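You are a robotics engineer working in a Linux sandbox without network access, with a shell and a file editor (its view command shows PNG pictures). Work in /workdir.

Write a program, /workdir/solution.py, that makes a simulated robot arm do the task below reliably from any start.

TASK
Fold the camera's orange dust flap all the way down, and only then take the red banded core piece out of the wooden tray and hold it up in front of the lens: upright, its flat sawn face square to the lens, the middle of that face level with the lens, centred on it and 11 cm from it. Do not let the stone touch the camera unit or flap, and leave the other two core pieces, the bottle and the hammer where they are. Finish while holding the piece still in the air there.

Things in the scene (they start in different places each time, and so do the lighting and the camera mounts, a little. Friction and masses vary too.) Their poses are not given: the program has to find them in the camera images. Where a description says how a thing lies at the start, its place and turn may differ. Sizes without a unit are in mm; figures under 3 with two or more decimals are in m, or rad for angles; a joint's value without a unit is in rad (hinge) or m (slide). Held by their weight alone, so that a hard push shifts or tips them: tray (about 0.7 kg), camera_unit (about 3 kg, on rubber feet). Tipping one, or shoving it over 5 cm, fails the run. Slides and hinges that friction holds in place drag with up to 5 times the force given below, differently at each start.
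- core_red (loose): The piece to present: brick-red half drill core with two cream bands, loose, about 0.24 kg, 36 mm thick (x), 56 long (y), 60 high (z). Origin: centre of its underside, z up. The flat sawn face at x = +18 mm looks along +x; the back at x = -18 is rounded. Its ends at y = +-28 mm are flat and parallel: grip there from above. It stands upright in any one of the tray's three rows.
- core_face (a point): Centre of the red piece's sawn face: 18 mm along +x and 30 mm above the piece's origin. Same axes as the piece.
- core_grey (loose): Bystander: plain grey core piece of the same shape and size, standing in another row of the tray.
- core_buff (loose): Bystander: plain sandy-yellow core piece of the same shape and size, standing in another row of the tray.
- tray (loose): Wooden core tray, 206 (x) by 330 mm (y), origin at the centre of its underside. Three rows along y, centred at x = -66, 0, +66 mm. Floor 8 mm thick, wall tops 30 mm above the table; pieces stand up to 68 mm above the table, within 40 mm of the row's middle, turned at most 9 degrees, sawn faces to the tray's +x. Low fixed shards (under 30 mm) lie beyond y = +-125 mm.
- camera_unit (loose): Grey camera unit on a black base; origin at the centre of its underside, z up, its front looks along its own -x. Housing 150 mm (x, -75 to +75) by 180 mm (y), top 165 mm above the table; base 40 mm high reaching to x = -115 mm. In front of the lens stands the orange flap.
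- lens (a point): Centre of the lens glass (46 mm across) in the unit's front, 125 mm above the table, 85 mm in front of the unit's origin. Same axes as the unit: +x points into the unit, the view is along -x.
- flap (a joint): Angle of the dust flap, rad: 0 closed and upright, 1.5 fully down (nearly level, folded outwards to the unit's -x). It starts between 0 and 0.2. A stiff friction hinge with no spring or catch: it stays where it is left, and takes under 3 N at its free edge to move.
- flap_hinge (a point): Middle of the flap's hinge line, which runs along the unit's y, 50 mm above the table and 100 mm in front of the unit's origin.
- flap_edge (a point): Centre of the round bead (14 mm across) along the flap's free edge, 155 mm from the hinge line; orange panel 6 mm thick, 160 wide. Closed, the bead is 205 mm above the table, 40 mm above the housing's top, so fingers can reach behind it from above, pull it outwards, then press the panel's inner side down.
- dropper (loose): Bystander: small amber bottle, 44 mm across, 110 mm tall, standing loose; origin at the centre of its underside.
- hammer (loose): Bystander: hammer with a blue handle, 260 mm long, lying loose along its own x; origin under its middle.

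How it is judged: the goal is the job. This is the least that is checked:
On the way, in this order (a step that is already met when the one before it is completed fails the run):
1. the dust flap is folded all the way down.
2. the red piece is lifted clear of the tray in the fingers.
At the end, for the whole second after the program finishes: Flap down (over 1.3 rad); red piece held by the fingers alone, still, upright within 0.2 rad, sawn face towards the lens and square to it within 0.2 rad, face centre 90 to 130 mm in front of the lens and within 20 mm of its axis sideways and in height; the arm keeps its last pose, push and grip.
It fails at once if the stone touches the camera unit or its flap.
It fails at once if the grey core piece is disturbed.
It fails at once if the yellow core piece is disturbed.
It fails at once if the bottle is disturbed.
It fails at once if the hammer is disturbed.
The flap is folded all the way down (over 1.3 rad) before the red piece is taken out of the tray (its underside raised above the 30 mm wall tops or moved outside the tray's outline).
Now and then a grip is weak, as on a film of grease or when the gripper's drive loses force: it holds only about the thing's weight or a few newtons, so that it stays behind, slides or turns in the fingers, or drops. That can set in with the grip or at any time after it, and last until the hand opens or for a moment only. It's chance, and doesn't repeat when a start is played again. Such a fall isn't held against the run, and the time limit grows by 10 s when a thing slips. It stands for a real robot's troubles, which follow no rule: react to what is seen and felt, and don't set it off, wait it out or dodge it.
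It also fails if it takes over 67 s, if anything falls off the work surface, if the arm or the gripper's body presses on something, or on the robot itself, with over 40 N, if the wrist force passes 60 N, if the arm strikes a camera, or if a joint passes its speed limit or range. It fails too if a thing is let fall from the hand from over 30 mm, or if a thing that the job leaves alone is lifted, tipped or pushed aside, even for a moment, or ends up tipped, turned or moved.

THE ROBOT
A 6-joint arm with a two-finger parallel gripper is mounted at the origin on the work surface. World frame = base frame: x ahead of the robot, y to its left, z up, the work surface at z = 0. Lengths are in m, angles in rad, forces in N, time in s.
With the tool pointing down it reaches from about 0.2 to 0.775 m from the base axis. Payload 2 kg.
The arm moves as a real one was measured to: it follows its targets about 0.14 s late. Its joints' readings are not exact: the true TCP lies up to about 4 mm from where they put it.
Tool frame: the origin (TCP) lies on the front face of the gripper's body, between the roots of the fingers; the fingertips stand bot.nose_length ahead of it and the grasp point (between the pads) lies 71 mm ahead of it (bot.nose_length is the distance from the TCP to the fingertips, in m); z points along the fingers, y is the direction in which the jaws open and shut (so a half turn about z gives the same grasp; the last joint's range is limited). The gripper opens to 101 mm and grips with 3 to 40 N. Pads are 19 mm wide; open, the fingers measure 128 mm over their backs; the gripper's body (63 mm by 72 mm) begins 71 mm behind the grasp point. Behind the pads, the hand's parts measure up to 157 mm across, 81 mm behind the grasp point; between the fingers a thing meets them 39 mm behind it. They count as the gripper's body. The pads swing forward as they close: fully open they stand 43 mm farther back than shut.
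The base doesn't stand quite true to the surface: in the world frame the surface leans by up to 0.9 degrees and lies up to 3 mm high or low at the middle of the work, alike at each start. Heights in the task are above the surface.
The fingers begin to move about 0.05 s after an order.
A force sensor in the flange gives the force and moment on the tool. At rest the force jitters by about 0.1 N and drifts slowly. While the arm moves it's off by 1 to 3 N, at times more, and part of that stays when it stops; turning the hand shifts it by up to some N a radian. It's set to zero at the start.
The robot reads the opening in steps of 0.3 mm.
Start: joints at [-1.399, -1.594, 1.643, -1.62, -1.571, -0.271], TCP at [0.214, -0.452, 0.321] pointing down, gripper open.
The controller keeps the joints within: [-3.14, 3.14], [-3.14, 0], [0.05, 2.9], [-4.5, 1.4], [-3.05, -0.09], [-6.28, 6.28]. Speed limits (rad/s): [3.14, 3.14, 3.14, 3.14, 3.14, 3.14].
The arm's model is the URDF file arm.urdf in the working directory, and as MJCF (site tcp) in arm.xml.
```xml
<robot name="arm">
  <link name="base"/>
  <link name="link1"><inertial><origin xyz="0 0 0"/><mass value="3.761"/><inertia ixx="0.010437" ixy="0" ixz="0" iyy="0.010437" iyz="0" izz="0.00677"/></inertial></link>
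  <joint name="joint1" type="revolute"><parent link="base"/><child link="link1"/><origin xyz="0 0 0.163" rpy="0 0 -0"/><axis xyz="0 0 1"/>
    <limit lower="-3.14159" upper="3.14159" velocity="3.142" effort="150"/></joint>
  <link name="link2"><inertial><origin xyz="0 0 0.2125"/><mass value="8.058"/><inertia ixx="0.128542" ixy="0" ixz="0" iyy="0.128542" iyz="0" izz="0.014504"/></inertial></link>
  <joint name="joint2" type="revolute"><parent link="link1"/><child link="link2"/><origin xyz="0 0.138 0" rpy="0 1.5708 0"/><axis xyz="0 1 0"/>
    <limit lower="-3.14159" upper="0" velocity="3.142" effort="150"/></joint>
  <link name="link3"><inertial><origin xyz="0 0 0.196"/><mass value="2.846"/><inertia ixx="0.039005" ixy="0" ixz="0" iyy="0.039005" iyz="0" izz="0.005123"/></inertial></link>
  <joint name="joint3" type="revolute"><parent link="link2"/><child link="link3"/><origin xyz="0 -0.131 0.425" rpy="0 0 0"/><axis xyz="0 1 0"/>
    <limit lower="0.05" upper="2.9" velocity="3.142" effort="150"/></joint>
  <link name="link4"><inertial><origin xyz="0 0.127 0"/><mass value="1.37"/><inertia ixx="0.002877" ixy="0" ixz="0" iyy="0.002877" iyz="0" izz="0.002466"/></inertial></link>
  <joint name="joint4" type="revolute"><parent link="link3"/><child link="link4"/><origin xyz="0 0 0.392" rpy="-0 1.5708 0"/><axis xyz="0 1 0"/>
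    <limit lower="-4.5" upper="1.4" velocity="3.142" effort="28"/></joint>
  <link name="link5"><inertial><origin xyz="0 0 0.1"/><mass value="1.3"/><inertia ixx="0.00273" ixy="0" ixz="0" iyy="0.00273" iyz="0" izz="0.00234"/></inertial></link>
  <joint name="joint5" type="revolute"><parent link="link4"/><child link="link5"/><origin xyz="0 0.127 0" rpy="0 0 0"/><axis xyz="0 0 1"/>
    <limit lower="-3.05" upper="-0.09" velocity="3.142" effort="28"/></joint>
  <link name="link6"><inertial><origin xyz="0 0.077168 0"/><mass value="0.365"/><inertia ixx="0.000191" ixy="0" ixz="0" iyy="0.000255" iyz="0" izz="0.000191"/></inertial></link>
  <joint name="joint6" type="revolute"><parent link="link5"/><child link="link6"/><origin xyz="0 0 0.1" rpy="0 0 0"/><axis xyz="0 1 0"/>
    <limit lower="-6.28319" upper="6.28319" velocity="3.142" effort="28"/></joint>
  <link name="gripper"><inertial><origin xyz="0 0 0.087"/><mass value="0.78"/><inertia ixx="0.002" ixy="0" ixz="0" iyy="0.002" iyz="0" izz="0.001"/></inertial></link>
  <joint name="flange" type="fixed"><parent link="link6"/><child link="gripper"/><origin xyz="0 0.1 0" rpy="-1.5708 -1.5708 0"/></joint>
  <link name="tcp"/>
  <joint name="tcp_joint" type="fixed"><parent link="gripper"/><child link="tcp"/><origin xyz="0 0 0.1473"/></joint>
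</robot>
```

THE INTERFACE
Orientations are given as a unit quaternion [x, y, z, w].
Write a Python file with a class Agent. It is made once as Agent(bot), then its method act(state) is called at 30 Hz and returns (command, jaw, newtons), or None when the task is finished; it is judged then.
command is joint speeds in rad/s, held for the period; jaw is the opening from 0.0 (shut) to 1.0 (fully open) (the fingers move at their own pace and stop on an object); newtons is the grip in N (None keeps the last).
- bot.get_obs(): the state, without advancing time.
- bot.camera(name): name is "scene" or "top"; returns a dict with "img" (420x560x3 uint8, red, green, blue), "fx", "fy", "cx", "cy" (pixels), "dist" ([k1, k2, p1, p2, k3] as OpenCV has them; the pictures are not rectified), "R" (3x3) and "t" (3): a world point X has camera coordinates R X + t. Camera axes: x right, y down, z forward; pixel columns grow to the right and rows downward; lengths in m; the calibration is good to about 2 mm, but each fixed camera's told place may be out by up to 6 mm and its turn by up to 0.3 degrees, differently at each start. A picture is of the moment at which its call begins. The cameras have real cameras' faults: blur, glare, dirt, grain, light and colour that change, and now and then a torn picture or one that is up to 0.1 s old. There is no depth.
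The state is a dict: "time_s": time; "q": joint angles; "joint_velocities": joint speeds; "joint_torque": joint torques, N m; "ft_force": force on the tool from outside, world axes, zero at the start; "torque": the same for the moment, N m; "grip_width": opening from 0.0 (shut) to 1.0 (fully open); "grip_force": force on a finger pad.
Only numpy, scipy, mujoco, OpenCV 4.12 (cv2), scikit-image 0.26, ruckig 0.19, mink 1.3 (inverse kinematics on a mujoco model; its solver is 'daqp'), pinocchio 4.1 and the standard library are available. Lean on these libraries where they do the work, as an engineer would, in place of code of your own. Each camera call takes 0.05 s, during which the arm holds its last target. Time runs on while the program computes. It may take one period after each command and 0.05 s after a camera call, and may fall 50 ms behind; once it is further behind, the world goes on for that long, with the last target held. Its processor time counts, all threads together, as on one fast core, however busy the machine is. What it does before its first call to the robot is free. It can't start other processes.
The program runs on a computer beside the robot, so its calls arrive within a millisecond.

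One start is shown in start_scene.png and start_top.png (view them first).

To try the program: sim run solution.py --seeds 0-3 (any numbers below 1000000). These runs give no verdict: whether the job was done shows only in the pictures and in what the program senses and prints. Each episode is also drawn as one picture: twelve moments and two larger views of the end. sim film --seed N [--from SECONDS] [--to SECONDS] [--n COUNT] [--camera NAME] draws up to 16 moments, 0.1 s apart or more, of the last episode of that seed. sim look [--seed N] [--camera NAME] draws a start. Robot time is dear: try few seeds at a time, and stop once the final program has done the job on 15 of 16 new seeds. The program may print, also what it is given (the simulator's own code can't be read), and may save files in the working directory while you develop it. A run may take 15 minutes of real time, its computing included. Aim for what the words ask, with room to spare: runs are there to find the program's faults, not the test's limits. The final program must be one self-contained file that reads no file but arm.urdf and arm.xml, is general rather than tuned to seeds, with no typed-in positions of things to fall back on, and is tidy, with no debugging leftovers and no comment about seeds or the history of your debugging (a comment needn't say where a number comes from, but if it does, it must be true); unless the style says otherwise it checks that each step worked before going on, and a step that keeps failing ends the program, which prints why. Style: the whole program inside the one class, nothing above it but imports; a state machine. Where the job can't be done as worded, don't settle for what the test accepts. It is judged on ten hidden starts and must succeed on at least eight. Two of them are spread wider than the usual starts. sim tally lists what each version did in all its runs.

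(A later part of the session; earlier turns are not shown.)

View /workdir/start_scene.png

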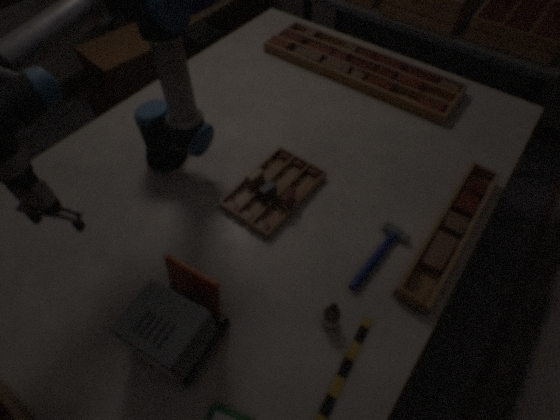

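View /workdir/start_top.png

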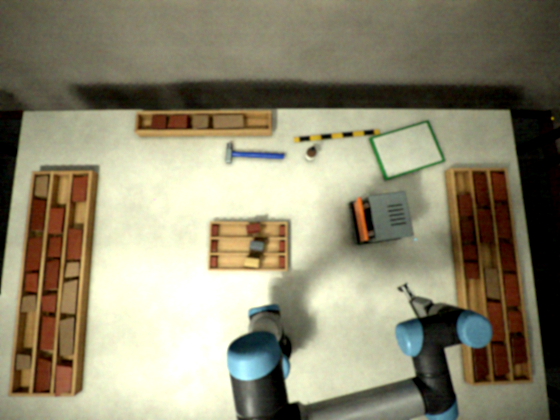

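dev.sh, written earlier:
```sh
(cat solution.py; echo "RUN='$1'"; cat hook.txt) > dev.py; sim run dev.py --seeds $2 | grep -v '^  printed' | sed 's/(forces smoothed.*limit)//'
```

```bash
cd /workdir && wc solution.py && sed -n 1,520p solution.py
```

```bash
cd /workdir && sed -n 521,1100p solution.py
```

```bash
cd /workdir && cat dev.sh; echo ----; cat drop.txt; echo ----; cat hook.txt; echo ---; sim tally
```

```text
 1006  6060 52892 solution.py
import cv2
import mink
import mujoco
import numpy as np
from ruckig import InputParameter, Ruckig, Trajectory
from scipy.spatial.transform import Rotation


class Agent:
    """Folds the camera unit's flap down, then holds the red core piece up to the lens.

    A state machine: each state is a generator that yields once per control period and
    returns the name of the next state. Things are found by drawing their known shapes
    into both camera views and adjusting the poses until drawing and picture agree.
    Poses are 4x4 matrices; units are m, rad, N and s.
    """

    PERIOD = 1 / 30
    TRIES = {"survey": 3, "fold": 3, "check_flap": 5, "find_piece": 7, "grasp": 5}

    # The work surface is z = a + b x + c y, as measured by touching it with the fingertips.
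    SURFACE = np.array([0.0004, 0.0007, -0.0108])
    WORKSPACE = (0.10, 0.90, -0.70, 0.70)

    # Arm and hand.
    JOINT_SPEED, MAX_JOINT_SPEED = 1.8, 2.5
    BUMP_FORCE = 30.0
    FULL_OPENING = 0.101
    PAD_HALF_WIDTH = 0.0095
    FINGER_THICKNESS = 0.0135
    # Openings, and roughly how far back the fingertips have swung at each.
    TIP_SWING = ((0, 0.036, 0.056, 0.076, 0.090, 0.101), (0, 0.004, 0.010, 0.018, 0.028, 0.043))
    FIRM_GRIP, LIGHT_GRIP = 40.0, 6.0
    MAX_TILT = np.radians(45)
    TRAVEL_HEIGHT = 0.245       # of the fingertips: clears the closed flap

    # Camera unit.
    HINGE = np.array([-0.100, 0.0, 0.050])
    FLAP_LENGTH = 0.155
    FLAP_STOP = 1.5
    PUSH_RADIUS = 0.135
    FACE_GOAL = np.array([-0.085 - 0.110, 0.0, 0.125])

    # Tray and piece.
    ROWS = (-0.066, 0.0, 0.066)
    TRAY_FLOOR = 0.008
    PROFILE = np.array([(18, 0), (18, 60), (-6, 60), (-18, 43), (-18, 17), (-6, 0)]) / 1000
    BANDS = ((0.0165, 0.0245), (0.033, 0.045))
    PIECE_SIZE = (0.036, 0.056, 0.060)
    CENTRE = np.array([0.002, 0.0, 0.030])
    FACE = np.array([0.018, 0.0, 0.030])
    CARRY_HEIGHT = 0.160        # of the piece's centre: clears the bottle

    # Pictures. Colours are rough, relative to the table's, and indexed by face label.
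    FRAMES = {"scene": 12, "top": 4}
    BLUR = {"scene": 1.7, "top": 1.1}
    SUPERSAMPLE = 4
    OPPONENT = np.array([(1 / 3, 1 / 3, 1 / 3), (1, 0, -1), (1, -2, 1)], np.float32)
    UNIT_COLOURS = np.array([(1, 1, 1), (.15, .15, .15)] + [(.5, .5, .5)] * 6
                            + [(.15, .15, .15), (.85, .4, .2), (.85, .4, .2), (1, .45, .2)])
    TRAY_COLOURS = np.array([(1, 1, 1), (.7, .5, .3), (.4, .25, .1), (.4, .25, .1), (.3, .12, .08),
                             (.5, .22, .17), (.6, .42, .25), (.6, .42, .25), (.85, .6, .35)])
    WOOD_LABELS, SHARD_LABELS, FLAP_LABELS = (1, 2, 3, 8), (4, 5), (9, 10, 11)
    RED_LABELS, BAND_LABELS = (12, 13, 14, 15, 16), (17, 18)

    def __init__(self, bot):
        cv2.setNumThreads(1)
        model = mujoco.MjModel.from_xml_path("arm.xml")
        self.target, self.measured, self.trial = (mink.Configuration(model) for _ in range(3))
        self.ik_task = mink.FrameTask("tcp", "site", 1.0, 1.0, lm_damping=0.05)
        self.ik_limits = [mink.ConfigurationLimit(model)]
        self.unit_meshes = self.build_unit()
        self.tray_meshes = self.build_tray()
        self.piece_mesh = self.build_piece()
        self.bot = bot
        self.nose = bot.nose_length
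        self.jaw, self.newtons = 1.0, 10.0
        self.obs = self.running = self.lookout = self.views = None
        self.unit = self.unit_skew = None       # x, y, yaw, flap angle; see seen_by() for skews
        self.tray = self.tray_skew = None       # x, y, yaw
        self.piece = None                       # where the piece was last seen at rest
        self.bare_places = None                 # where it could be put down
        self.red_row = None                     # the row it came from
        self.left_at = None                     # where the hand last had it
        self.set_down = False                   # whether it was set down there, or fell
        self.hold = self.held_width = None      # the tool's pose on the piece; the width gripped
        self.bumped = False                     # whether the last reach for it hit something
        self.felt_stop = False                  # whether the fingers felt the flap reach its stop
        self.steady_force = self.last_force = self.last_touch = 0.0
        self.state, self.visits, self.trouble = "survey", {}, ""

    # ------------------------------------------------------------------ state machine

    def act(self, state):
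        self.obs = state
        self.measured.update(state["q"])
        if state["grip_force"] > 0.3:
            self.last_touch = state["time_s"]
        if self.lookout is None:
            self.target.update(state["q"])
            self.lookout = self.target.q
        before = self.target.q
        while self.state not in ("done", "failed"):
            if self.running is None:
                self.visits[self.state] = self.visits.get(self.state, 0) + 1
                if self.visits[self.state] > self.TRIES.get(self.state, np.inf):
                    self.state = "failed"
                    break
                self.running = getattr(self, "state_" + self.state)()
            try:
                next(self.running)
                return (self.target.q - before) / self.PERIOD, self.jaw, self.newtons
            except StopIteration as end:
                self.state, self.running = end.value, None
        print("Done." if self.state == "done" else f"Giving up: {self.trouble}.")
        return None

    def setback(self, why, next_state):
        print(f"{self.obs['time_s']:.1f} s, {self.state}: {why}")
        self.trouble = why
        return next_state

    def state_survey(self):
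        """Find the camera unit and the angle of its flap."""
        yield from self.go_to_lookout()
        self.views = self.look()
        self.unit, self.unit_skew, good = self.search_unit()
        return "fold" if good else self.setback("the camera unit was not recognised", "survey")

    def state_fold(self):
        """Put the shut fingers behind the flap and sweep it round its hinge onto the stop."""
        unit, angle = self.on_surface(*self.unit[:3]), self.unit[3]

        def pushing(a):
            corner = self.apply(self.flap_frame(np.eye(4), a), [0.003, 0, self.PUSH_RADIUS])
            return self.hand_at(unit, corner + [self.PAD_HALF_WIDTH, 0, 0])

        self.jaw, self.newtons = 0.0, 20.0
        start, end = min(angle + 0.1, self.FLAP_STOP - 0.1), self.FLAP_STOP - 0.05
        behind = pushing(start - 0.3)
        yield from self.move(self.at_travel_height(behind))
        stopped = (
            (yield from self.move(behind, 0.12, stop=self.bump(8.0)))
            or (yield from self.move(pushing(start), 0.04, stop=self.bump()))
            or (yield from self.follow(lambda u: pushing(start + u * (end - start)),
                                       self.PUSH_RADIUS * (end - start), 0.08, 0.25, self.bump())))
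        self.felt_stop = False
        if not stopped:
            yield from self.wait(0.1)
            self.felt_stop = yield from self.move(pushing(self.FLAP_STOP + 0.07), 0.006,
                                                  stop=self.pressed(4.0))
        yield from self.rise()
        return self.setback("the fingers met resistance", "check_flap") if stopped else "check_flap"

    def state_check_flap(self):
        """See that the flap is down, and where the unit stands now."""
        self.jaw = 0.8
        yield from self.go_to_lookout()
        self.views = self.look()
        unit, skew, good = self.refine_unit(self.unit, (0,), np.arange(0, 1.51, 0.15))
        if not good:
            return self.setback("the camera unit was not recognised", "check_flap")
        self.unit, self.unit_skew = unit, skew
        if unit[3] < self.FLAP_STOP - (0.18 if self.felt_stop else 0.06):
            return self.setback(f"the flap stands at {unit[3]:.2f} rad", "fold")
        self.unit[3] = self.FLAP_STOP
        return "find_piece"

    def state_find_piece(self):
        """Find the tray and the red piece."""
        if self.views is None:
            yield from self.go_to_lookout()
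            self.views = self.look()
        tray, skew, good = self.search_tray()
        if good:
            self.tray, self.tray_skew = tray, skew
        if self.tray is None:
            piece = None
        elif self.left_at is None:
            piece = self.search_rows()
        else:
            piece = self.search_anywhere(self.left_at, 0.4 if self.set_down else 0.1)
        self.bare_places, self.views = self.find_bare_places(), None
        if piece is None:
            missing = "the tray" if self.tray is None else "the red piece"
            return self.setback(missing + " was not recognised", "find_piece")
        self.piece = piece
        if self.red_row is None:
            self.red_row = min(self.ROWS, key=lambda x: abs(x - self.in_tray(piece[:3, 3])[0]))
        return "grasp"

    def state_grasp(self):
        """Take the piece: by its ends if it stands, otherwise so that it can be stood up."""
        plan = self.plan_grasp()
        if plan is None:
            return self.setback("there is no room for the fingers at the piece", "find_piece")
        grip, self.held_width, opening = plan
        self.jaw, self.newtons = opening / self.FULL_OPENING, self.FIRM_GRIP
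        near = grip @ self.shifted([0, 0, -0.035])
        yield from self.move(self.at_travel_height(near), 0.5)
        self.bumped = ((yield from self.move(near, 0.3, stop=self.bump()))
                       or (yield from self.move(grip, 0.05, stop=self.pressed(6.0))))
        if self.bumped:
            yield from self.move(near)
            yield from self.rise()
            return self.setback("the fingers landed on something", "find_piece")
        yield from self.set_opening(self.held_width - 0.008)
        self.jaw = 0.0
        yield from self.wait(0.25)
        self.hold = np.linalg.inv(self.piece) @ grip
        self.left_at, self.set_down = self.piece, True
        if abs(self.opening() - self.held_width) > 0.004:
            self.set_down = False
            yield from self.let_go()
            return self.setback("the fingers did not close squarely on the piece", "find_piece")
        if self.obs["grip_force"] < 0.6 * self.FIRM_GRIP:
            yield from self.let_go()
            return self.setback("the grip is weak", "grasp")
        # Against the flap it is seen too poorly to be sure that it stands.
        on_flap = self.support(self.piece[:3, 3]) > self.TRAY_FLOOR
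        return "carry" if self.stands(self.piece) and not on_flap else "put_down"

    def state_carry(self):
        """Lift the piece and bring it in front of the lens, feeling for a slip all the way."""
        goal = self.presented()
        self.steady_force = self.last_force = self.obs["grip_force"]
        if ((yield from self.transfer(goal, self.slipped))
                or (yield from self.move(goal @ self.hold, 0.1, stop=self.slipped))):
            return self.setback("the piece slipped", "put_down")
        return "present"

    def state_present(self):
        """Let the arm come to rest, with the piece still firmly held."""
        for _ in self.wait(0.5):
            if self.slipped():
                return self.setback("the piece slipped", "put_down")
            yield
        miss = np.linalg.norm((self.tcp(self.measured) - self.presented() @ self.hold)[:3, 3])
        return "done" if miss < 0.004 else self.setback("the arm cannot reach the lens", "failed")

    def state_put_down(self):
        """Stand the piece down to grip it afresh: back in its row, or else on the bare table."""
        yield from self.wait(0.25)
        spot = self.piece if self.from_row() or self.lost() else self.plan_spot()
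        if np.linalg.norm((self.held_piece() - spot)[:2, 3]) > 0.005:
            yield from self.transfer(spot, self.lost)
        slack = 0.032 if self.stands(self.piece) else 0.015    # how much lower it may hang
        if self.held_piece()[2, 3] > spot[2, 3] + slack:
            yield from self.move(self.raised(spot, slack) @ self.hold, 0.2, stop=self.lost)
        if self.lost():
            self.left_at, self.set_down = self.held_piece(), False
            yield from self.let_go()
            return self.setback("the piece fell from the fingers", "find_piece")
        # A light grip lets the piece yield and level itself as it meets the floor.
        self.newtons = self.LIGHT_GRIP
        yield from self.wait(0.15)
        yield from self.move(self.raised(spot, -0.001) @ self.hold, 0.02, stop=self.pressed(15.0))
        yield from self.wait(0.15)
        self.left_at, self.set_down = spot, not self.lost()
        yield from self.let_go()
        return "find_piece"

    # ------------------------------------------------------------------ planning

    def presented(self):
        """The pose the piece is to have in the end."""
        return self.on_surface(*self.unit[:3]) @ self.shifted(self.FACE_GOAL - self.FACE)

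    def stands(self, piece):
        return piece[2, 2] > 0.98

    def from_row(self):
        """Whether the piece was last seen standing in its row of the tray."""
        x, y, _ = self.in_tray(self.piece[:3, 3])
        return self.stands(self.piece) and abs(x - self.red_row) < 0.015 and abs(y) < 0.115

    def in_tray(self, points):
        return self.apply(np.linalg.inv(self.on_surface(*self.tray)), points)

    def in_unit(self, points):
        return self.apply(np.linalg.inv(self.on_surface(*self.unit[:3])), points)

    def flap_top(self, x):
        """Height of the folded flap's upper side at the unit's x."""
        return self.HINGE[2] + 0.003 + (self.HINGE[0] - x) / np.tan(self.unit[3])

    def support(self, points):
        """Height above the table of what a thing at each point would rest on."""
        (tx, ty, _), (ux, uy, _) = (np.moveaxis(f(points), -1, 0) for f in (self.in_tray, self.in_unit))
        return np.select([(abs(ux + 0.18) < 0.08) & (abs(uy) < 0.08),
                          (abs(tx) < 0.103) & (abs(ty) < 0.165)], [self.flap_top(ux), self.TRAY_FLOOR])

    def obstacle_height(self, points):
        """Height at each point of the unit, the flap, the tray or where the other pieces stand."""
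        (tx, ty, _), (ux, uy, _) = (np.moveaxis(f(points), -1, 0) for f in (self.in_tray, self.in_unit))
        others = np.any([abs(tx - row) < 0.032 for row in self.ROWS if row != self.red_row], 0)
        return np.select([(abs(ux + 0.01) < 0.095) & (abs(uy) < 0.1),
                          others & (abs(ty) < 0.078),
                          (abs(ux + 0.18) < 0.087) & (abs(uy) < 0.085),
                          (abs(tx) < 0.107) & (abs(ty) < 0.169)],
                         [0.175, 0.072, self.flap_top(ux) + 0.005, 0.033], 0.005)

    def hand_fits(self, pose, width, opening):
        """Whether the hand can reach the pose, closing from opening to width, without collision."""
        # Cross-sections along the tool's z: half sizes in x and y, and z.
        sections = [(0.032, 0.036, 0.0), (0.04, 0.04, -0.07), (0.05, 0.05, -0.15), (0.06, 0.06, -0.22)]
        for gap in (width, opening):
            tips = self.nose - np.interp(gap, *self.TIP_SWING)
            sections += [(self.PAD_HALF_WIDTH, gap / 2 + out, tips) for out in (0, self.FINGER_THICKNESS)]
            sections += [(0.012, gap / 2 + 0.03, tips - 0.045)]
        points = self.apply(pose, [(i * x, j * y, z - on_the_way) for x, y, z in sections
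                                   for i in (-1, 1) for j in (-1, 1)
                                   for on_the_way in np.arange(0, 0.06, 0.003)])
        x, y, z = points.T
        wrist = np.linalg.norm(self.apply(pose, [0, 0, -0.25])[:2])
        return 0.26 < wrist < 0.85 and np.all(z > self.surface(x, y) + self.obstacle_height(points))

    def righting(self, piece):
        """The level axis (0 or 1, the piece's own) to turn it upright about, that axis, the angle."""
        up = piece[2, :3]
        index = int(abs(up[0]) >= abs(up[1]) or abs(up[2]) > 0.98)
        sense = 1.0 if np.cross(piece[:3, 2], [0, 0, 1]) @ piece[:3, index] >= 0 else -1.0
        return index, sense * piece[:3, index], np.arccos(np.clip(up[2], -1, 1))

    def plan_grasp(self):
        """The best grip that has room: (tool pose, width gripped, opening), or None."""
        index, axis, angle = self.righting(self.piece)
        if self.stands(self.piece):
            ways = [(index, self.piece[:3, 2], 0.002)]
        else:
            half_turn = Rotation.from_rotvec(-min(angle / 2, self.MAX_TILT) * axis)
            ways = [] if self.bumped else [(index, half_turn.apply([0, 0, 1]), 0.006)]
            ways += [(i, np.array([0, 0, 1.0]), 0.006) for i in (1, 0, 2) if abs(self.piece[2, i]) < 0.3]
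        for index, outward, deepest in ways:
            width = self.PIECE_SIZE[index]
            across = np.cross(outward, self.piece[:3, index])
            across /= np.linalg.norm(across)
            frame = self.shifted(self.apply(self.piece, self.CENTRE))
            frame[:3, :3] = np.c_[-across, np.cross(across, outward), outward]
            for depth in deepest - np.arange(5) * 0.004:
                pose = self.hand_at(frame, [0, 0, -depth - np.interp(width, *self.TIP_SWING)])
                for opening in (width + 0.030, width + 0.018):
                    if self.hand_fits(pose, width, opening):
                        return pose, width, opening
        return None

    def plan_spot(self):
        """A pose for the held piece on bare table: upright if the hand can tilt that far."""
        _, axis, angle = self.righting(self.piece)
        turned = self.piece
        for turn in (angle, np.pi / 2) if angle > np.pi / 2 + 0.2 else (angle,):
            trial = self.shifted(0, turn * axis) @ self.piece
            if (trial @ self.hold)[2, 2] < -np.cos(self.MAX_TILT + 0.15):
                turned = trial
                break
        options = []
        for x, y in self.bare_places:
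            for yaw in np.arange(-3, 4) * 0.6:
                spot = self.resting(self.shifted(0, [0, 0, yaw]) @ turned, x, y, 0.0)
                if self.hand_fits(spot @ self.hold, self.held_width, self.held_width + 0.03):
                    options.append((np.linalg.norm((spot - self.held_piece())[:2, 3]) + 0.1 * abs(yaw), spot))
        return min(options, key=lambda option: option[0])[1] if options else self.piece

    def resting(self, turned, x, y, height):
        """The piece, turned as given, with its centre over (x, y) and its lowest point at a height."""
        pose = self.shifted(0)
        pose[:3, :3] = turned[:3, :3]
        lowest = self.apply(pose, self.piece_mesh[1])[..., 2].min()
        pose[:3, 3] = *([x, y] - self.apply(pose, self.CENTRE)[:2]), self.surface(x, y) + height - lowest
        return pose

    # ------------------------------------------------------------------ feeling

    def opening(self):
        return self.obs["grip_width"] * self.FULL_OPENING

    def held_piece(self):
        return self.tcp(self.target) @ np.linalg.inv(self.hold)

    def lost(self):
        """Whether the pads have felt nothing for a while."""
        return self.obs["time_s"] - self.last_touch > 0.15

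    def slipped(self):
        """The force on the pads is very steady in the air, unless the piece moves between them."""
        force = self.obs["grip_force"]
        jump, self.last_force = abs(force - self.last_force), force
        height = (self.tcp(self.measured) @ np.linalg.inv(self.hold) - self.piece)[2, 3]
        return abs(force - self.steady_force) > 8.0 or (height > 0.006 and jump > 0.3)

    def bump(self, limit=BUMP_FORCE):
        """A test for the wrist force having changed by more than the limit from now."""
        start = self.obs["ft_force"].copy()
        return lambda: np.linalg.norm(self.obs["ft_force"] - start) > limit

    def pressed(self, limit):
        """A test for the upward force on the hand having grown by the limit from now."""
        start = self.obs["ft_force"][2]
        return lambda: self.obs["ft_force"][2] - start > limit

    # ------------------------------------------------------------------ moving

    @staticmethod
    def tcp(configuration):
        return configuration.get_transform_frame_to_world("tcp", "site").as_matrix()

    def hand_at(self, frame, tips):
        """Tool pose pointing down a frame's z, jaws along its y, needing the lesser wrist turn."""
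        pose = frame @ self.shifted(np.add(tips, [0, 0, self.nose])) @ np.diag([1.0, -1, -1, 1])
        if pose[:3, 0] @ self.tcp(self.target)[:3, 0] < 0:
            pose = pose @ np.diag([-1.0, -1, 1, 1])
        return pose

    def at_travel_height(self, pose):
        """The pose moved up to travel height, which has to be lower at the end of the arm's reach."""
        height = np.interp(np.linalg.norm(pose[:2, 3]), (0.80, 0.85), (self.TRAVEL_HEIGHT, 0.15))
        return self.at_height(pose, height + self.nose)

    def solve(self, configuration, pose, steps=2):
        self.ik_task.set_target(mink.SE3.from_matrix(pose))
        for _ in range(steps):
            step = mink.solve_ik(configuration, [self.ik_task], 1.0, "daqp", damping=1e-6,
                                 limits=self.ik_limits)
            configuration.integrate_inplace(step, 1.0)

    def follow(self, path, length, speed, accel=1.0, stop=None):
        """Run along path(0..1), within the joints' speeds. Returns whether stop() ended it."""
        self.trial.update(self.target.q)
        for u in np.linspace(0, 1, 9)[1:]:
            before = self.trial.q
            self.solve(self.trial, path(u))
            turn = np.abs(self.trial.q - before).max() + 1e-9
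            speed = min(speed, self.JOINT_SPEED * length / 8 / turn)
        order, timing = InputParameter(1), Trajectory(1)
        order.target_position, order.max_velocity = [length], [speed]
        order.max_acceleration, order.max_jerk = [accel], [8 * accel]
        Ruckig(1).calculate(order, timing)
        for t in np.arange(self.PERIOD, timing.duration + self.PERIOD, self.PERIOD):
            if stop and stop():
                return True
            before = self.target.q
            self.solve(self.target, path(timing.at_time(min(t, timing.duration))[0][0] / length))
            step = self.target.q - before
            self.target.update(before + step / max(1, abs(step).max() / self.PERIOD / self.MAX_JOINT_SPEED))
            yield
        return False

    def move(self, goal, speed=0.4, stop=None, bend=np.zeros(3)):
        """Move the tool in a line, bowed out by bend at halfway. Returns whether stop() ended it."""
        start = self.tcp(self.target)
        turn = Rotation.from_matrix(goal[:3, :3] @ start[:3, :3].T).as_rotvec()
        way = goal[:3, 3] - start[:3, 3]

        def path(u):
            pose = self.shifted(start[:3, 3] + u * way + 4 * u * (1 - u) * bend)
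            pose[:3, :3] = Rotation.from_rotvec(u * turn).as_matrix() @ start[:3, :3]
            return pose

        length = max(np.linalg.norm(way) + np.linalg.norm(bend), 0.2 * np.linalg.norm(turn), 1e-5)
        return (yield from self.follow(path, length, speed, 1.0, stop))

    def transfer(self, goal, stop):
        """Lift the held piece and bring it above a goal. Returns whether stop() ended it."""
        start = self.held_piece()
        x, y, _ = self.in_unit(np.linspace(start[:3, 3], goal[:3, 3], 20)).T
        height = self.CARRY_HEIGHT
        if np.any((abs(x) < 0.17) & (abs(y) < 0.18)):
            height += 0.065
        ends = [self.raised(pose, self.surface(*pose[:2, 3]) + height - self.apply(pose, self.CENTRE)[2])
                for pose in (start, goal)]
        bend = np.zeros(3)
        if self.from_row():
            # Keep over the piece's own row, so that it would not fall on the other pieces.
            along_row = self.on_surface(*self.tray)[:3, 1]
            half_way = (start[:3, 3] + goal[:3, 3]) / 2 - self.piece[:3, 3]
            bend[:2] = ((half_way @ along_row) * along_row - half_way)[:2] / 2
        return ((yield from self.move(ends[0] @ self.hold, 0.2, stop))
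                or (yield from self.move(ends[1] @ self.hold, 0.3, stop, bend)))

    def wait(self, seconds):
        for _ in range(round(seconds / self.PERIOD)):
            yield

    def rise(self):
        yield from self.move(self.at_travel_height(self.tcp(self.target)))

    def go_to_lookout(self):
        """Return to the starting pose, where the arm hides nothing from the cameras."""
        start = self.target.q
        way = self.lookout - start
        posed = mink.Configuration(self.target.model)

        def path(u):
            posed.update(start + u * way)
            return self.tcp(posed)

        if np.abs(way).max() > 0.01:
            yield from self.follow(path, np.abs(way).max(), 1.4, 3.0)
            yield from self.wait(0.2)

    def set_opening(self, opening):
        """Move the fingers gently to an opening."""
        now = self.opening()
        for value in np.linspace(now, opening, 2 + int(abs(opening - now) / 0.05 / self.PERIOD)):
            self.jaw = value / self.FULL_OPENING
            yield

    def let_go(self):
        if not self.lost():
            yield from self.set_opening(min(self.opening() + 0.018, self.FULL_OPENING))
            yield from self.wait(0.1)
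            yield from self.move(self.tcp(self.target) @ self.shifted([0, 0, -0.035]))
        yield from self.rise()
        self.jaw = 0.8

    # ------------------------------------------------------------------ geometry

    @staticmethod
    def apply(pose, points):
        return np.asarray(points) @ pose[:3, :3].T + pose[:3, 3]
```

```text

    @staticmethod
    def shifted(offset, rotation_vector=(0, 0, 0)):
        pose = np.eye(4)
        pose[:3, :3] = Rotation.from_rotvec(rotation_vector).as_matrix()
        pose[:3, 3] = offset
        return pose

    def raised(self, pose, by):
        return self.shifted([0, 0, by]) @ pose

    def surface(self, x, y):
        return self.SURFACE[0] + self.SURFACE[1] * x + self.SURFACE[2] * y

    def at_height(self, pose, height):
        return self.raised(pose, self.surface(*pose[:2, 3]) + height - pose[2, 3])

    @staticmethod
    def angle_between(a, b):
        return Rotation.from_matrix(a[:3, :3] @ b[:3, :3].T).magnitude()

    def on_surface(self, x, y, yaw):
        lean = [self.SURFACE[2], -self.SURFACE[1], 0]
        return self.shifted([x, y, self.surface(x, y)], lean) @ self.shifted(0, [0, 0, yaw])

    def flap_frame(self, unit, angle):
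        return unit @ self.shifted(self.HINGE, [0, -angle, 0])

    # ------------------------------------------------------------------ shapes

    @staticmethod
    def prism(outline, y0, y1):
        """Faces of an (x, z) outline drawn out along y: the sides in order, then the ends."""
        near, far = (np.insert(np.asarray(outline, float), 1, y, axis=1) for y in (y0, y1))
        sides = [np.array([near[i - 1], far[i - 1], far[i], near[i]])
                 for i in np.roll(range(len(near)), -1)]
        return sides + [near, far[::-1]]

    def box(self, x0, x1, y0, y1, z0, z1):
        """Faces in the order +x, top, -x, bottom, -y, +y."""
        return self.prism([(x1, z0), (x1, z1), (x0, z1), (x0, z0)], y0, y1)

    @staticmethod
    def mesh(faces):
        """Pack (label, polygon) pairs, in drawing order. Faces of one label share a colour."""
        return (np.array([label for label, _ in faces]),
                np.array([np.pad(p, ((0, 6 - len(p)), (0, 0)), "edge") for _, p in faces]))

    def build_unit(self):
        base = [(1, f) for f in self.box(-.113, .076, -.094, .094, .005, .04)]
        housing = list(enumerate(self.box(-.075, .075, -.09, .09, .04, .165), 2))
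        vents = [(8, self.box(-.01, .05, y - .0025, y + .0025, .16, .166)[1])
                 for y in np.arange(-2, 3) * .018]
        panel = self.box(-.003, .003, -.079, .079, .005, self.FLAP_LENGTH)
        a = np.arange(6) * np.pi / 3
        bead = self.prism(np.c_[np.cos(a), np.sin(a)] * .0075 + [0, self.FLAP_LENGTH], -.078, .078)
        flap = [(10 if i == 2 else 9, f) for i, f in enumerate(panel)] + [(11, f) for f in bead]
        return self.mesh(base), self.mesh(housing + vents), self.mesh(flap)

    def build_tray(self):
        walls = [self.box(x - .004, x + .004, -.161, .161, .008, .03)
                 for x in (-.099, -.033, .033, .099)]
        walls += [self.box(-.103, .103, y - .004, y + .004, .008, .03) for y in (-.161, .161)]
        outside = self.box(-.103, .103, -.165, .165, 0, .03)
        faces = [(1, self.box(-.103, .103, -.165, .165, 0, self.TRAY_FLOOR)[1])]
        faces += [(2 + i // 4, wall[i]) for wall in walls for i in (0, 2, 4, 5)]
        for x in self.ROWS:
            for y in (-.1415, .1415):
                shard = self.box(x - .022, x + .022, y - .0115, y + .0115, .008, .024)
                faces += [(5 if i == 1 else 4, f) for i, f in enumerate(shard)]
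        faces += [(6 + i // 4, outside[i]) for i in (0, 2, 4, 5)]
        return self.mesh(faces + [(8, wall[1]) for wall in walls])

    def build_piece(self):
        half = self.PIECE_SIZE[1] / 2
        faces = list(zip((12, 13, 14, 15, 14, 13, 16, 16), self.prism(self.PROFILE, -half, half)))
        for z0, z1 in self.BANDS:
            band = self.box(-.006, .018, -half, half, z0, z1)
            faces += [(17, band[0]), (18, band[4]), (18, band[5])]
        return self.mesh(faces)

    def unit_parts(self, p, view):
        """(mesh, pose) pairs, far to near, for p = x, y, yaw, flap angle."""
        unit = self.on_surface(*p[:3])
        base, housing, flap = self.unit_meshes
        parts = [(housing, unit), (flap, self.flap_frame(unit, p[3]))]
        from_behind = (view["eye"] - unit[:3, 3]) @ unit[:3, 0] > -0.075
        return [(base, unit)] + (parts[::-1] if from_behind else parts)

    def tray_parts(self, p, view):
        return [(self.tray_meshes, self.on_surface(*p))]

    # ------------------------------------------------------------------ pictures

    def look(self):
        return [self.make_view(name, [self.bot.camera(name) for _ in range(count)])
                for name, count in self.FRAMES.items()]

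    def make_view(self, name, shots):
        """Average the shots, leaving out odd ones, and balance colours so the table is white."""
        stack = np.array([shot["img"] for shot in shots])
        small = stack[:, ::4, ::4].sum(-1, dtype=np.float32) + 1
        small /= small.mean((1, 2), keepdims=True)
        oddness = np.abs(small - np.median(small, 0)).mean((1, 2))
        img = stack[oddness <= 1.3 * np.median(oddness)].mean(0, dtype=np.float32)
        view = dict(shots[0], name=name, side=1 if name == "top" else -1)
        view["eye"] = -view["R"].T @ view["t"]
        table = self.sample(view, img, self.plane(0, 0.02)).reshape(-1, 3) + 0.1
        table = table[np.argsort(table.sum(1))][len(table) // 4:]
        unclipped = table[table.max(1) < 245]
        tint = 1.0
        if len(unclipped) > 50:
            tint = np.median(unclipped / unclipped.mean(1, keepdims=True), 0)
        view["img"] = img / np.float32(tint * np.median(table))
        return self.with_features(view)

    def with_features(self, view):
        """Add maps of brightness, of warm colour (wood) and of red or orange colour."""
        r, g, b = cv2.split(cv2.GaussianBlur(view["img"], (0, 0), 0.6 * self.BLUR[view["name"]]))
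        grey = (r + g + b) / 3
        return dict(view, grey=grey, warm=(r - b) / (grey + 0.1),
                    red=(r - g - abs(g - b)) / (grey + 0.1))

    @staticmethod
    def project(view, points):
        local = points @ view["R"].T + view["t"]
        xy = local[..., :2] / local[..., 2:]
        r2 = (xy ** 2).sum(-1, keepdims=True)
        k1, k2, _, _, k3 = view["dist"]
        xy = xy * (1 + r2 * (k1 + r2 * (k2 + r2 * k3)))
        return xy * [view["fx"], view["fy"]] + [view["cx"], view["cy"]]

    def plane(self, height, step):
        """A grid of points over the workspace, at a height above the surface."""
        x0, x1, y0, y1 = self.WORKSPACE
        x, y = np.meshgrid(np.arange(x0, x1, step), np.arange(y0, y1, step), indexing="ij")
        return np.stack([x, y, self.surface(x, y) + height], -1)

    def sample(self, view, image, points):
        return cv2.remap(image, self.project(view, points).astype(np.float32), None,
                         cv2.INTER_LINEAR, borderMode=cv2.BORDER_REPLICATE)

    @staticmethod
    def seen_by(view, skew):
        """The cameras disagree slightly: one sees things shifted by +skew, the other by -skew."""
        return view["side"] * np.array([skew[0], skew[1], 0.0])

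    @staticmethod
    def crop(image, window):
        u, v, w, h = window
        return image[v:v + h, u:u + w]

    @staticmethod
    def detail(image):
        """The image without its slow changes of light."""
        return image - cv2.blur(image, (11, 11))

    def window(self, view, parts, skew, margin):
        points = np.vstack([self.apply(pose, mesh[1]).reshape(-1, 3) for mesh, pose in parts])
        uv = self.project(view, points + self.seen_by(view, skew))
        size = np.array(view["img"].shape[1::-1])
        low = np.clip(uv.min(0) - margin, 0, size - 12).astype(int)
        high = np.clip(uv.max(0) + margin, low + 12, size).astype(int)
        return (*low.tolist(), *(high - low).tolist())

    def draw(self, view, parts, skew, window):
        """Supersampled picture of the faces' labels."""
        u, v, w, h = window
        labels = np.zeros((h * self.SUPERSAMPLE, w * self.SUPERSAMPLE), np.uint8)
        for (face_labels, faces), pose in parts:
            faces = self.apply(pose, faces) + self.seen_by(view, skew)
            normals = np.cross(faces[:, 1] - faces[:, 0], faces[:, 2] - faces[:, 1])
            front = (normals * (view["eye"] - faces[:, 0])).sum(1) > 0
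            uv = (self.project(view, faces[front]) - [u, v] + 0.5) * self.SUPERSAMPLE - 0.5
            for label, polygon in zip(face_labels[front], np.rint(uv * 16).astype(np.int32)):
                cv2.fillConvexPoly(labels, polygon, int(label), cv2.LINE_8, 4)
        return labels

    def coverage(self, view, parts, skew, window):
        """How much of each pixel each label covers, blurred as the camera blurs."""
        (w, h), s = window[2:], self.SUPERSAMPLE
        count = max(mesh[0].max() for mesh, _ in parts) + 1
        pixel = np.arange(h * s)[:, None] // s * w + np.arange(w * s) // s
        hits = np.bincount((pixel * count + self.draw(view, parts, skew, window)).ravel(),
                           minlength=h * w * count)
        cover = hits.reshape(h, w, count).astype(np.float32) / s ** 2
        return cv2.GaussianBlur(cover, (0, 0), self.BLUR[view["name"]])

    def render(self, view, parts, skew, window, colours):
        table = np.zeros((256, 1, 3), np.float32)
        table[:len(colours), 0] = colours
        image = cv2.LUT(cv2.merge([self.draw(view, parts, skew, window)] * 3), table)
        image = cv2.resize(image, window[2:], interpolation=cv2.INTER_AREA)
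        return self.detail(cv2.GaussianBlur(image, (0, 0), self.BLUR[view["name"]]))

    # ------------------------------------------------------------------ fitting

    def register(self, model, p, colours, reach=9):
        """Slide a drawing over each view. Returns the match, p with x and y corrected, the skew."""
        match, moves = 0.0, []
        for view in self.views:
            parts = model(p, view)
            u, v, w, h = window = self.window(view, parts, (0, 0), 5)
            drawn = self.render(view, parts, (0, 0), window, colours) @ self.OPPONENT.T
            padded = cv2.copyMakeBorder(view["img"], *[reach] * 4, cv2.BORDER_REPLICATE)
            seen = self.detail(self.crop(padded, (u, v, w + 2 * reach, h + 2 * reach)))
            scores = [cv2.matchTemplate(a, b, cv2.TM_CCOEFF_NORMED)
                      for a, b in zip(cv2.split(seen @ self.OPPONENT.T), cv2.split(drawn))]
            _, best, _, at = cv2.minMaxLoc(np.average(scores, 0, (2, 1, 1)))
            match += best / len(self.views)
            uv = self.project(view, np.array([p[0], p[1], 0.1]) + 0.001 * np.eye(3, k=-1))
            moves.append(0.001 * np.linalg.solve((uv[1:] - uv[0]).T, np.subtract(at, reach)))
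        return match, np.r_[p[:2] + np.mean(moves, 0), p[2:]], (moves[1] - moves[0]) / 2

    def fit(self, views, model, p, steps, skew, windows=None, rounds=8):
        """Robust Gauss-Newton fit of model(p, view) to the views, solving for the faces' colours.

        steps gives a just visible change of each parameter. The skew is fitted too, unless the
        fit is confined to given windows. Returns p, the skew and the log of the remaining misfit.
        """
        n, x = len(p), np.r_[p, skew]
        steps = np.r_[steps, [] if windows else [0.002, 0.002]]
        windows = windows or [self.window(view, model(p, view), skew, 7) for view in views]
        targets = [self.detail(self.crop(view["img"], window)).reshape(-1, 3)
                   for view, window in zip(views, windows)]
        weights = [np.ones((len(seen), 1), np.float32) for seen in targets]
        for _ in range(rounds):
            hessian, gradient, misfit = 1e-3 * np.eye(len(steps)), np.zeros(len(steps)), 0.0
            for view, window, seen, weight in zip(views, windows, targets, weights):
                cover = self.coverage(view, model(x[:n], view), x[n:], window)
                basis = self.detail(cover).reshape(len(seen), -1)[:, 1:]
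                colours = np.linalg.solve((basis * weight).T @ basis + 0.02 * np.eye(basis.shape[1]),
                                          (basis * weight).T @ seen)
                drawn = basis @ colours
                spread = (seen - drawn).T @ (seen - drawn) / len(seen)
                spread += (0.01 * np.trace(spread) + 1e-9) * np.eye(3)
                whiten = np.linalg.inv(np.linalg.cholesky(spread)).T
                error = (seen - drawn) @ whiten
                weight[:] = 1 / (1 + (error ** 2).sum(1, keepdims=True) / 9)
                misfit += np.linalg.slogdet(spread)[1]
                colours = np.vstack([np.zeros(3), colours])
                slopes = []
                for nudged in x + np.eye(len(steps), len(x)) * steps[:, None]:
                    moved = self.render(view, model(nudged[:n], view), nudged[n:], window, colours)
                    slopes.append(((moved.reshape(-1, 3) - drawn) @ whiten).ravel())
                weighted = np.array(slopes) * np.repeat(weight, 3)
                hessian += weighted @ np.transpose(slopes)
                gradient += weighted @ error.ravel()
            change = np.clip(1.4 * np.linalg.solve(hessian, gradient), -3, 3)
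            x[:len(steps)] += change * steps
            if np.abs(change).max() < 0.12:
                break
        return x[:n], x[n:], misfit

    # ------------------------------------------------------------------ finding things

    @staticmethod
    def turned_grid(half_size, step, yaw):
        a = np.arange(-half_size, half_size + 1) * step
        x, y = np.meshgrid(a, a, indexing="ij")
        return x * np.cos(yaw) + y * np.sin(yaw), y * np.cos(yaw) - x * np.sin(yaw)

    def best_guess(self, scored, model, colours, count=6):
        """Of the best few distinct (score, p) guesses, the one whose drawing matches best."""
        guesses = []
        for _, p in sorted(scored, key=lambda guess: -guess[0]):
            if all(np.linalg.norm((p - other)[:3] * [1, 1, 0.15]) > 0.03 for other in guesses):
                guesses.append(p)
        return max((self.register(model, p, colours) for p in guesses[:count]),
                   key=lambda r: r[0])[1]

    def wood_map(self, grid):
        maps = [self.sample(view, view["warm"], grid) for view in self.views]
        return np.mean([np.clip(m / max(np.percentile(m, 96), 0.15), 0, 1) for m in maps], 0)

    def search_unit(self):
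        """Look for the five vent slots of the housing's top with the orange bead before them."""
        step, half = 0.004, 14
        grid = self.plane(0.165, step)
        tops = [cv2.copyMakeBorder(self.sample(view, view["grey"], grid), *[half] * 4,
                                   cv2.BORDER_REPLICATE) for view in self.views]
        orange = [cv2.dilate(self.sample(view, view["red"], self.plane(0.2, step)), np.ones((7, 7)))
                  for view in self.views]
        orange = np.clip(np.array(orange) / 0.2, 0, 1).mean(0)
        wood = cv2.blur(self.wood_map(grid), (21, 21))
        scored = []
        for axis in np.radians(np.arange(0, 180, 7.5)):
            x, y = self.turned_grid(half, step, axis)
            slots = (abs(x) < 0.03) * (abs(y) < 0.045) * (-1 - np.cos(2 * np.pi * y / 0.018))
            vents = np.mean([cv2.dilate(cv2.matchTemplate(top, np.float32(slots), cv2.TM_CCOEFF_NORMED),
                                        np.ones((3, 3))) for top in tops], 0)
            for yaw in (axis, axis - np.pi):
                turn = Rotation.from_rotvec([0, 0, yaw])
                along_bead = turn.apply([(-0.135, y, 0) for y in np.arange(-2, 3) * 0.03])
                bead = np.mean([np.roll(orange, -np.rint(offset[:2] / step).astype(int), (0, 1))
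                                for offset in along_bead], 0)
                score = vents + 0.5 * (bead - wood)
                origin = grid.reshape(-1, 3)[score.argmax()] - turn.apply([0.02, 0, 0])
                scored.append((score.max(), np.r_[origin[:2], yaw, 0.1]))
        rough = self.best_guess(scored, self.unit_parts, self.UNIT_COLOURS)
        return self.refine_unit(rough, (-0.1, -0.05, 0, 0.05, 0.1), (0.02, 0.08, 0.14, 0.2))

    def refine_unit(self, rough, turns, flap_angles):
        """Returns (x, y, yaw, flap angle), the skew and whether the fit can be trusted."""
        match, p, skew = max((self.register(self.unit_parts, np.r_[rough[:2], rough[2] + turn, angle],
                                            self.UNIT_COLOURS)
                              for turn in turns for angle in flap_angles), key=lambda r: r[0])
        p, skew, _ = self.fit(self.views, self.unit_parts, p, [0.002, 0.002, 0.02, 0.02], skew)
        return p, skew, match > 0.35 and np.linalg.norm(skew) < 0.018

    def search_tray(self):
        """Look for a wood-coloured rectangle. Returns (x, y, yaw), the skew and the fit's trust."""
        step = 0.008
        grid = self.plane(0.02, step)
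        wood = self.wood_map(grid)
        local = self.in_unit(grid)
        wood[(abs(local[..., 0] + 0.17) < 0.1) & (abs(local[..., 1]) < 0.09)] = 0    # the flap
        scored = []
        for yaw in np.radians(np.arange(-90, 90, 4)):
            x, y = self.turned_grid(29, step, yaw)
            beyond = np.maximum(abs(x) - 0.103, abs(y) - 0.165)
            inside, around = beyond < 0, (beyond > 0) & (beyond < 0.03)
            score = cv2.filter2D(wood, -1, inside / inside.sum() - around / around.sum())
            scored.append((score.max(), np.r_[grid.reshape(-1, 3)[score.argmax(), :2], yaw]))
        rough = self.best_guess(scored, self.tray_parts, self.TRAY_COLOURS)
        match, p, skew = max((self.register(self.tray_parts, rough + [0, 0, turn], self.TRAY_COLOURS)
                              for turn in np.arange(-4, 5) * 0.03), key=lambda r: r[0])
        p, skew, _ = self.fit(self.views, self.tray_parts, p, [0.002, 0.002, 0.015], skew)
        return p, skew, match > 0.33 and np.linalg.norm(skew) < 0.018

    def red_evidence(self, view):
        """Per pixel, from 0 (like wood) to 1 (like the shards), and how far to trust the view."""
        parts = self.tray_parts(self.tray, view)
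        window = self.window(view, parts, self.tray_skew, 20)
        cover = self.coverage(view, parts, self.tray_skew, window)
        shards = cover[..., self.SHARD_LABELS].sum(-1)
        red = self.crop(view["red"], window)
        wood = red[cover[..., self.WOOD_LABELS].sum(-1) > 0.9]
        level = np.median(wood)
        contrast = max(np.median(red[shards > 0.7]) - level, 0.03)
        evidence = np.clip((view["red"] - level) / contrast, 0, 1)
        self.crop(evidence, window)[:] *= 1 - shards
        return evidence, min(contrast / (np.percentile(abs(wood - level), 70) + 1e-6), 8) ** 2

    def search_rows(self):
        """The pose of the red piece standing in a row of the tray, or None."""
        tray, skew = self.on_surface(*self.tray), self.tray_skew
        places = np.array([(row + dx, y, self.TRAY_FLOOR) for row in self.ROWS
                           for dx in np.arange(-2, 3) * 0.003 for y in np.arange(-34, 35) * 0.003])
        along = np.r_[np.linspace(-0.025, 0.025, 9), -0.04, -0.034, 0.034, 0.04]
        top = np.array([(x, y, z) for x, z in ((.015, .06), (.008, .06), (.001, .06), (-.01, .045))
                        for y in along])
        weights = np.where(abs(top[:, 1]) < self.PIECE_SIZE[1] / 2, 1 / 36, -0.5 / 16)
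        points = self.apply(tray, places[:, None] + top)
        evidence, trust = zip(*map(self.red_evidence, self.views))
        score = np.average([self.sample(view, e, points + self.seen_by(view, skew)) @ weights
                            for view, e in zip(self.views, evidence)], 0, trust)
        place = places[score.argmax()]
        rival = score[np.linalg.norm(places - place, axis=1) > 0.045].max()
        if score.max() < 0.25 or score.max() < 1.3 * rival:
            return None

        def pose(p):
            return tray @ self.shifted([p[0], p[1], self.TRAY_FLOOR], [0, 0, p[2]])

        def model(p, view):
            return [(self.tray_meshes, tray), (self.piece_mesh, pose(p))]

        p = np.r_[place[:2], 0]
        windows = [self.window(view, model(p, view)[1:], skew, 5) for view in self.views]
        p, _, _ = self.fit(self.views, model, p, [0.0015, 0.0015, 0.06], skew, windows)
        found = pose(np.clip(p, np.r_[place[:2] - 0.007, -0.16], np.r_[place[:2] + 0.007, 0.16]))
        # The tray looks the same from both sides: its +x is taken to point away from the robot,
        # unless the piece's shape clearly says otherwise.
        turned, misfit = self.judge(found @ self.shifted([0.004, 0, 0], [0, 0, np.pi]), windows)
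        return turned if misfit < self.judge(found, windows)[1] - 1.0 else found

    def piece_evidence(self, view):
        """Like red_evidence, but on the orange flap the piece shows as the less yellow."""
        evidence, trust = self.red_evidence(view)
        parts = self.unit_parts(self.unit, view)
        window = self.window(view, parts, self.unit_skew, 8)
        cover = self.coverage(view, parts, self.unit_skew, window)
        flap = cover[..., self.FLAP_LABELS].sum(-1)
        yellow = self.crop(view["warm"] - view["red"], window)
        dull = np.clip(2.5 * (1 - yellow / max(np.median(yellow[flap > 0.9]), 0.1)), 0, 1)
        part = self.crop(evidence, window)
        part[:] = np.where(flap > 0.97, dull, part * (cover[..., 0] > 0.97))
        return evidence, trust

    def search_anywhere(self, last, turn_cost):
        """The pose of the red piece, however it has come to rest near the pose it last had.

        turn_cost is how much each radian of turn from that pose counts against a guess.
        """
        evidence, trust = zip(*map(self.piece_evidence, self.views))
        grid = self.plane(0.04, 0.004)
        grid[..., 2] += self.support(grid)
        blob = np.average([self.sample(view, cv2.GaussianBlur(image, (0, 0), 4),
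                                       grid + self.seen_by(view, self.tray_skew))
                           for view, image in zip(self.views, evidence)], 0, trust)
        blob[np.linalg.norm(grid[..., :2] - last[:2, 3], axis=-1) > 0.3] = 0
        if blob.max() < 0.1:
            return None
        place = grid.reshape(-1, 3)[blob.argmax()]
        cube = [(self.mesh([(1, f) for f in self.box(*[-0.036, 0.036] * 3)]), self.shifted(place))]
        windows = [self.window(view, cube, self.tray_skew, 2) for view in self.views]

        guesses = []
        for pose, oddness in self.resting_poses(place):
            match, pose = self.match_red(pose, windows, evidence, trust)
            guesses.append((oddness + turn_cost * self.angle_between(pose, last) - 2 * match, pose))
        shortlist = []
        for cost, pose in sorted(guesses, key=lambda guess: guess[0]):
            if len(shortlist) < 10 and all(self.angle_between(pose, p) > 0.7 for _, p in shortlist):
                shortlist.append((cost, pose))

        off_flap = self.support(place) <= self.TRAY_FLOOR
        fitted = [(cost, *self.judge(pose, windows, off_flap)) for cost, pose in shortlist]
        return min(fitted, key=lambda f: f[0] + f[2])[1]

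    def resting_poses(self, place):
        """The poses in which the piece could rest at a place, each with a cost for being unusual."""
        floor, quarter = float(self.support(place)), np.pi / 2
        lying = [(0, quarter), (0, -quarter), (quarter, 0), (-quarter, 0)]
        rests = [((0, 0), floor, 0.0), ((0, np.pi), floor, 0.3)] + [(t, floor, 0.0) for t in lying]
        if floor == self.TRAY_FLOOR:    # it may lean on a wall or lie on top of the walls
            rests += [((0, lean), floor, 0.2) for lean in (quarter / 2, -quarter / 2)]
            rests += [(turn, 0.027, 0.0) for turn in lying]
        return [(self.resting(self.shifted(0, [0, 0, yaw]) @ self.shifted(0, [*turn, 0]),
                              *place[:2], height), oddness)
                for turn, height, oddness in rests for yaw in np.radians(np.arange(0, 360, 20))]

    def match_red(self, pose, windows, evidence, trust, reach=8):
        """Slide the piece's red parts over the evidence. Returns the best match and its pose."""
        nudges = np.stack([*self.turned_grid(6, 0.003, 0), np.zeros((13, 13))], -1)
        scores = []
        for view, image, (u, v, w, h) in zip(self.views, evidence, windows):
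            cover = self.coverage(view, [(self.piece_mesh, pose)], self.tray_skew, (u, v, w, h))
            padded = cv2.copyMakeBorder(image, *[reach] * 4, cv2.BORDER_CONSTANT)
            match = cv2.matchTemplate(self.crop(padded, (u, v, w + 2 * reach, h + 2 * reach)),
                                      cover[..., self.RED_LABELS].sum(-1), cv2.TM_CCOEFF_NORMED)
            at = self.project(view, pose[:3, 3] + nudges) - self.project(view, pose[:3, 3]) + reach
            scores.append(cv2.remap(match, np.float32(at), None, cv2.INTER_LINEAR))
        score = np.average(scores, 0, trust)
        return score.max(), self.shifted(nudges.reshape(-1, 3)[score.argmax()]) @ pose

    def judge(self, pose, windows, with_hues=True):
        """Fit a resting pose. Its misfit also counts pictures of hue alone, which show no shadows."""
        pose, misfit = self.settle(self.views, self.piece_mesh, pose, windows)
        if with_hues:
            hues = [dict(view, img=cv2.merge([view["red"], view["warm"], 0 * view["red"]]))
                    for view in self.views]
            labels, faces = self.piece_mesh
            two_tone = np.where(np.isin(labels, self.RED_LABELS), labels.min(), labels.max())
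            misfit += self.settle(hues, (two_tone, faces), pose, windows)[1]
        return pose, misfit

    def settle(self, views, mesh, pose, windows):
        """Fit the place and yaw of a resting piece. Returns the pose and the misfit."""
        centre = self.apply(pose, self.CENTRE)

        def moved(p):
            return self.shifted(centre + [p[0], p[1], 0], [0, 0, p[2]]) @ self.shifted(-centre) @ pose

        def model(p, view):
            unit = [((labels + max(self.BAND_LABELS), faces), at)
                    for (labels, faces), at in self.unit_parts(self.unit, view)]
            return self.tray_parts(self.tray, view) + unit + [(mesh, moved(p))]

        p, _, misfit = self.fit(views, model, np.zeros(3), [0.0015, 0.0015, 0.06],
                                self.tray_skew, windows, rounds=4)
        return moved(p), misfit

    def find_bare_places(self):
        """Places within easy reach where both cameras see nothing but table all round."""
        step = 0.01
        grid = self.plane(0, step)
        clutter = sum(self.sample(view, np.abs(self.detail(cv2.GaussianBlur(view["img"], (0, 0), 1.5))).sum(-1), grid)
                      for view in self.views)
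        clutter = cv2.dilate(clutter, cv2.getStructuringElement(cv2.MORPH_ELLIPSE, (19, 19)))
        places, clutter = grid[::4, ::4].reshape(-1, 3), clutter[::4, ::4].ravel()
        radius = np.linalg.norm(places[:, :2], axis=1)
        usable = ((radius > 0.33) & (radius < 0.62) & (places[:, 0] > 0.25)
                  & (self.in_unit(places)[:, 0] < -0.2))
        return places[usable][np.argsort(clutter[usable])[:25], :2]
```

```text
(cat solution.py; echo "RUN='$1'"; cat hook.txt) > dev.py; sim run dev.py --seeds $2 | grep -v '^  printed' | sed 's/(forces smoothed.*limit)//'
----

_B=Agent
class Agent(_B):
    t0=None
    def act(s,st):
        r=super().act(st)
        if r is None: return r
        if s.state=='carry' and s.t0 is None:
            s.t0=st['time_s']+WHEN[int(s.unit[0]*1000)//10]; print('drop at',s.t0)
        if s.t0 and s.t0<st['time_s']<s.t0+.2: return r[0],.7,r[2]
        return r
----


import pickle, os
_A = Agent
class Agent(_A):
    def __init__(s, bot):
        super().__init__(bot); s.log=[]; s.pics=[]; s.name=None
    def make_view(s,name,shots):
        v=super().make_view(name,shots)
        s.pics.append(dict(view={k:(x.astype(np.float16) if k=='img' else x) for k,x in v.items() if k not in('grey','warm','red')},t=s.obs['time_s'],state=s.state,tcp=s.tcp(s.measured),hold=s.hold,unit=s.unit,unit_skew=s.unit_skew,tray=s.tray,tray_skew=s.tray_skew,piece=s.piece))
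        return v
    def act(s, st):
        old=s.state; r=super().act(st)
        if s.name is None: s.name='%s_%03d%03d'%(RUN,s.unit[0]*1000,-s.unit[1]*1000); print('log',s.name)
        s.log.append(dict(st,tcp=s.tcp(s.measured),tag=s.state))
        if s.state!=old:
            with np.printoptions(precision=3,suppress=True):
                x={'survey':(s.unit,s.unit_skew),'check_flap':(s.unit,s.unit_skew),'grasp':(s.tray,s.piece[:3,3],'up',s.piece[2,:3],'w %.1f'%(s.opening()*1000),'tilt %.2f'%np.arccos(min(1,-s.tcp(s.target)[2,2])),'->',s.state) if s.piece is not None else '','put_down':(s.tcp(s.target)[:3,3],)}.get(old,'')
                if x: print('%.1f'%st['time_s'],old,*x)
        if r is None:
            H=[l for l in s.log if l['tag'] in('carry','present')]
            if H: print('width %.1f-%.1f force %.1f-%.1f'%(*[f([l['grip_width']*101 for l in H]) for f in(min,max)],*[f([l['grip_force'] for l in H]) for f in(min,max)]),'Fz end %.1f'%st['ft_force'][2])
            pickle.dump(s.log,open(f'logs/{s.name}.log','wb'));pickle.dump(s.pics,open(f'logs/{s.name}.pics','wb'))
        return r
---
versions 1-2: 16 runs
version 3, cap.py: 14 runs, on seeds 2-15; peak wrist force 0 N, highest fall 0 mm, largest shift of a thing to be left alone 0 mm
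version 4, cal.py: 2 runs, on seeds 0,14; peak wrist force 63 N, highest fall 0 mm, largest shift of a thing to be left alone 0 mm
version 5, cal.py: 2 runs, on seeds 0,14; peak wrist force 18 N, highest fall 0 mm, largest shift of a thing to be left alone 0 mm
version 6, pro.py: 2 runs, on seeds 9,12; peak wrist force 16 N, highest fall 0 mm, largest shift of a thing to be left alone 0 mm
version 7, dev.py: 8 runs, on seeds 0-7; peak wrist force 14 N, highest fall 0 mm, largest shift of a thing to be left alone 0 mm
version 8, dev.py: 4 runs, on seeds 20-23; peak wrist force 16 N, highest fall 0 mm, largest shift of a thing to be left alone 0 mm
version 9, cap.py: 40 runs, on seeds 21,30-68; peak wrist force 0 N, highest fall 0 mm, largest shift of a thing to be left alone 0 mm
version 10, dev.py: 8 runs, on seeds 31,33-36,40-42; peak wrist force 20 N, highest fall 99 mm, largest shift of a thing to be left alone 3 mm
version 11, dev.py: 1 runs, on seeds 6; peak wrist force 9 N, highest fall 0 mm, largest shift of a thing to be left alone 0 mm
version 12, dev.py: 4 runs, on seeds 33-34,36,41; peak wrist force 16 N, highest fall 62 mm, largest shift of a thing to be left alone 0 mm
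version 13, dev.py: 4 runs, on seeds 33-34,36,40; peak wrist force 29 N, highest fall 101 mm, largest shift of a thing to be left alone 8 mm
version 14, dev.py: 6 runs, on seeds 8,21,39,47-48,61; peak wrist force 16 N, highest fall 0 mm, largest shift of a thing to be left alone 0 mm
The program as it stands hasn't run.
```

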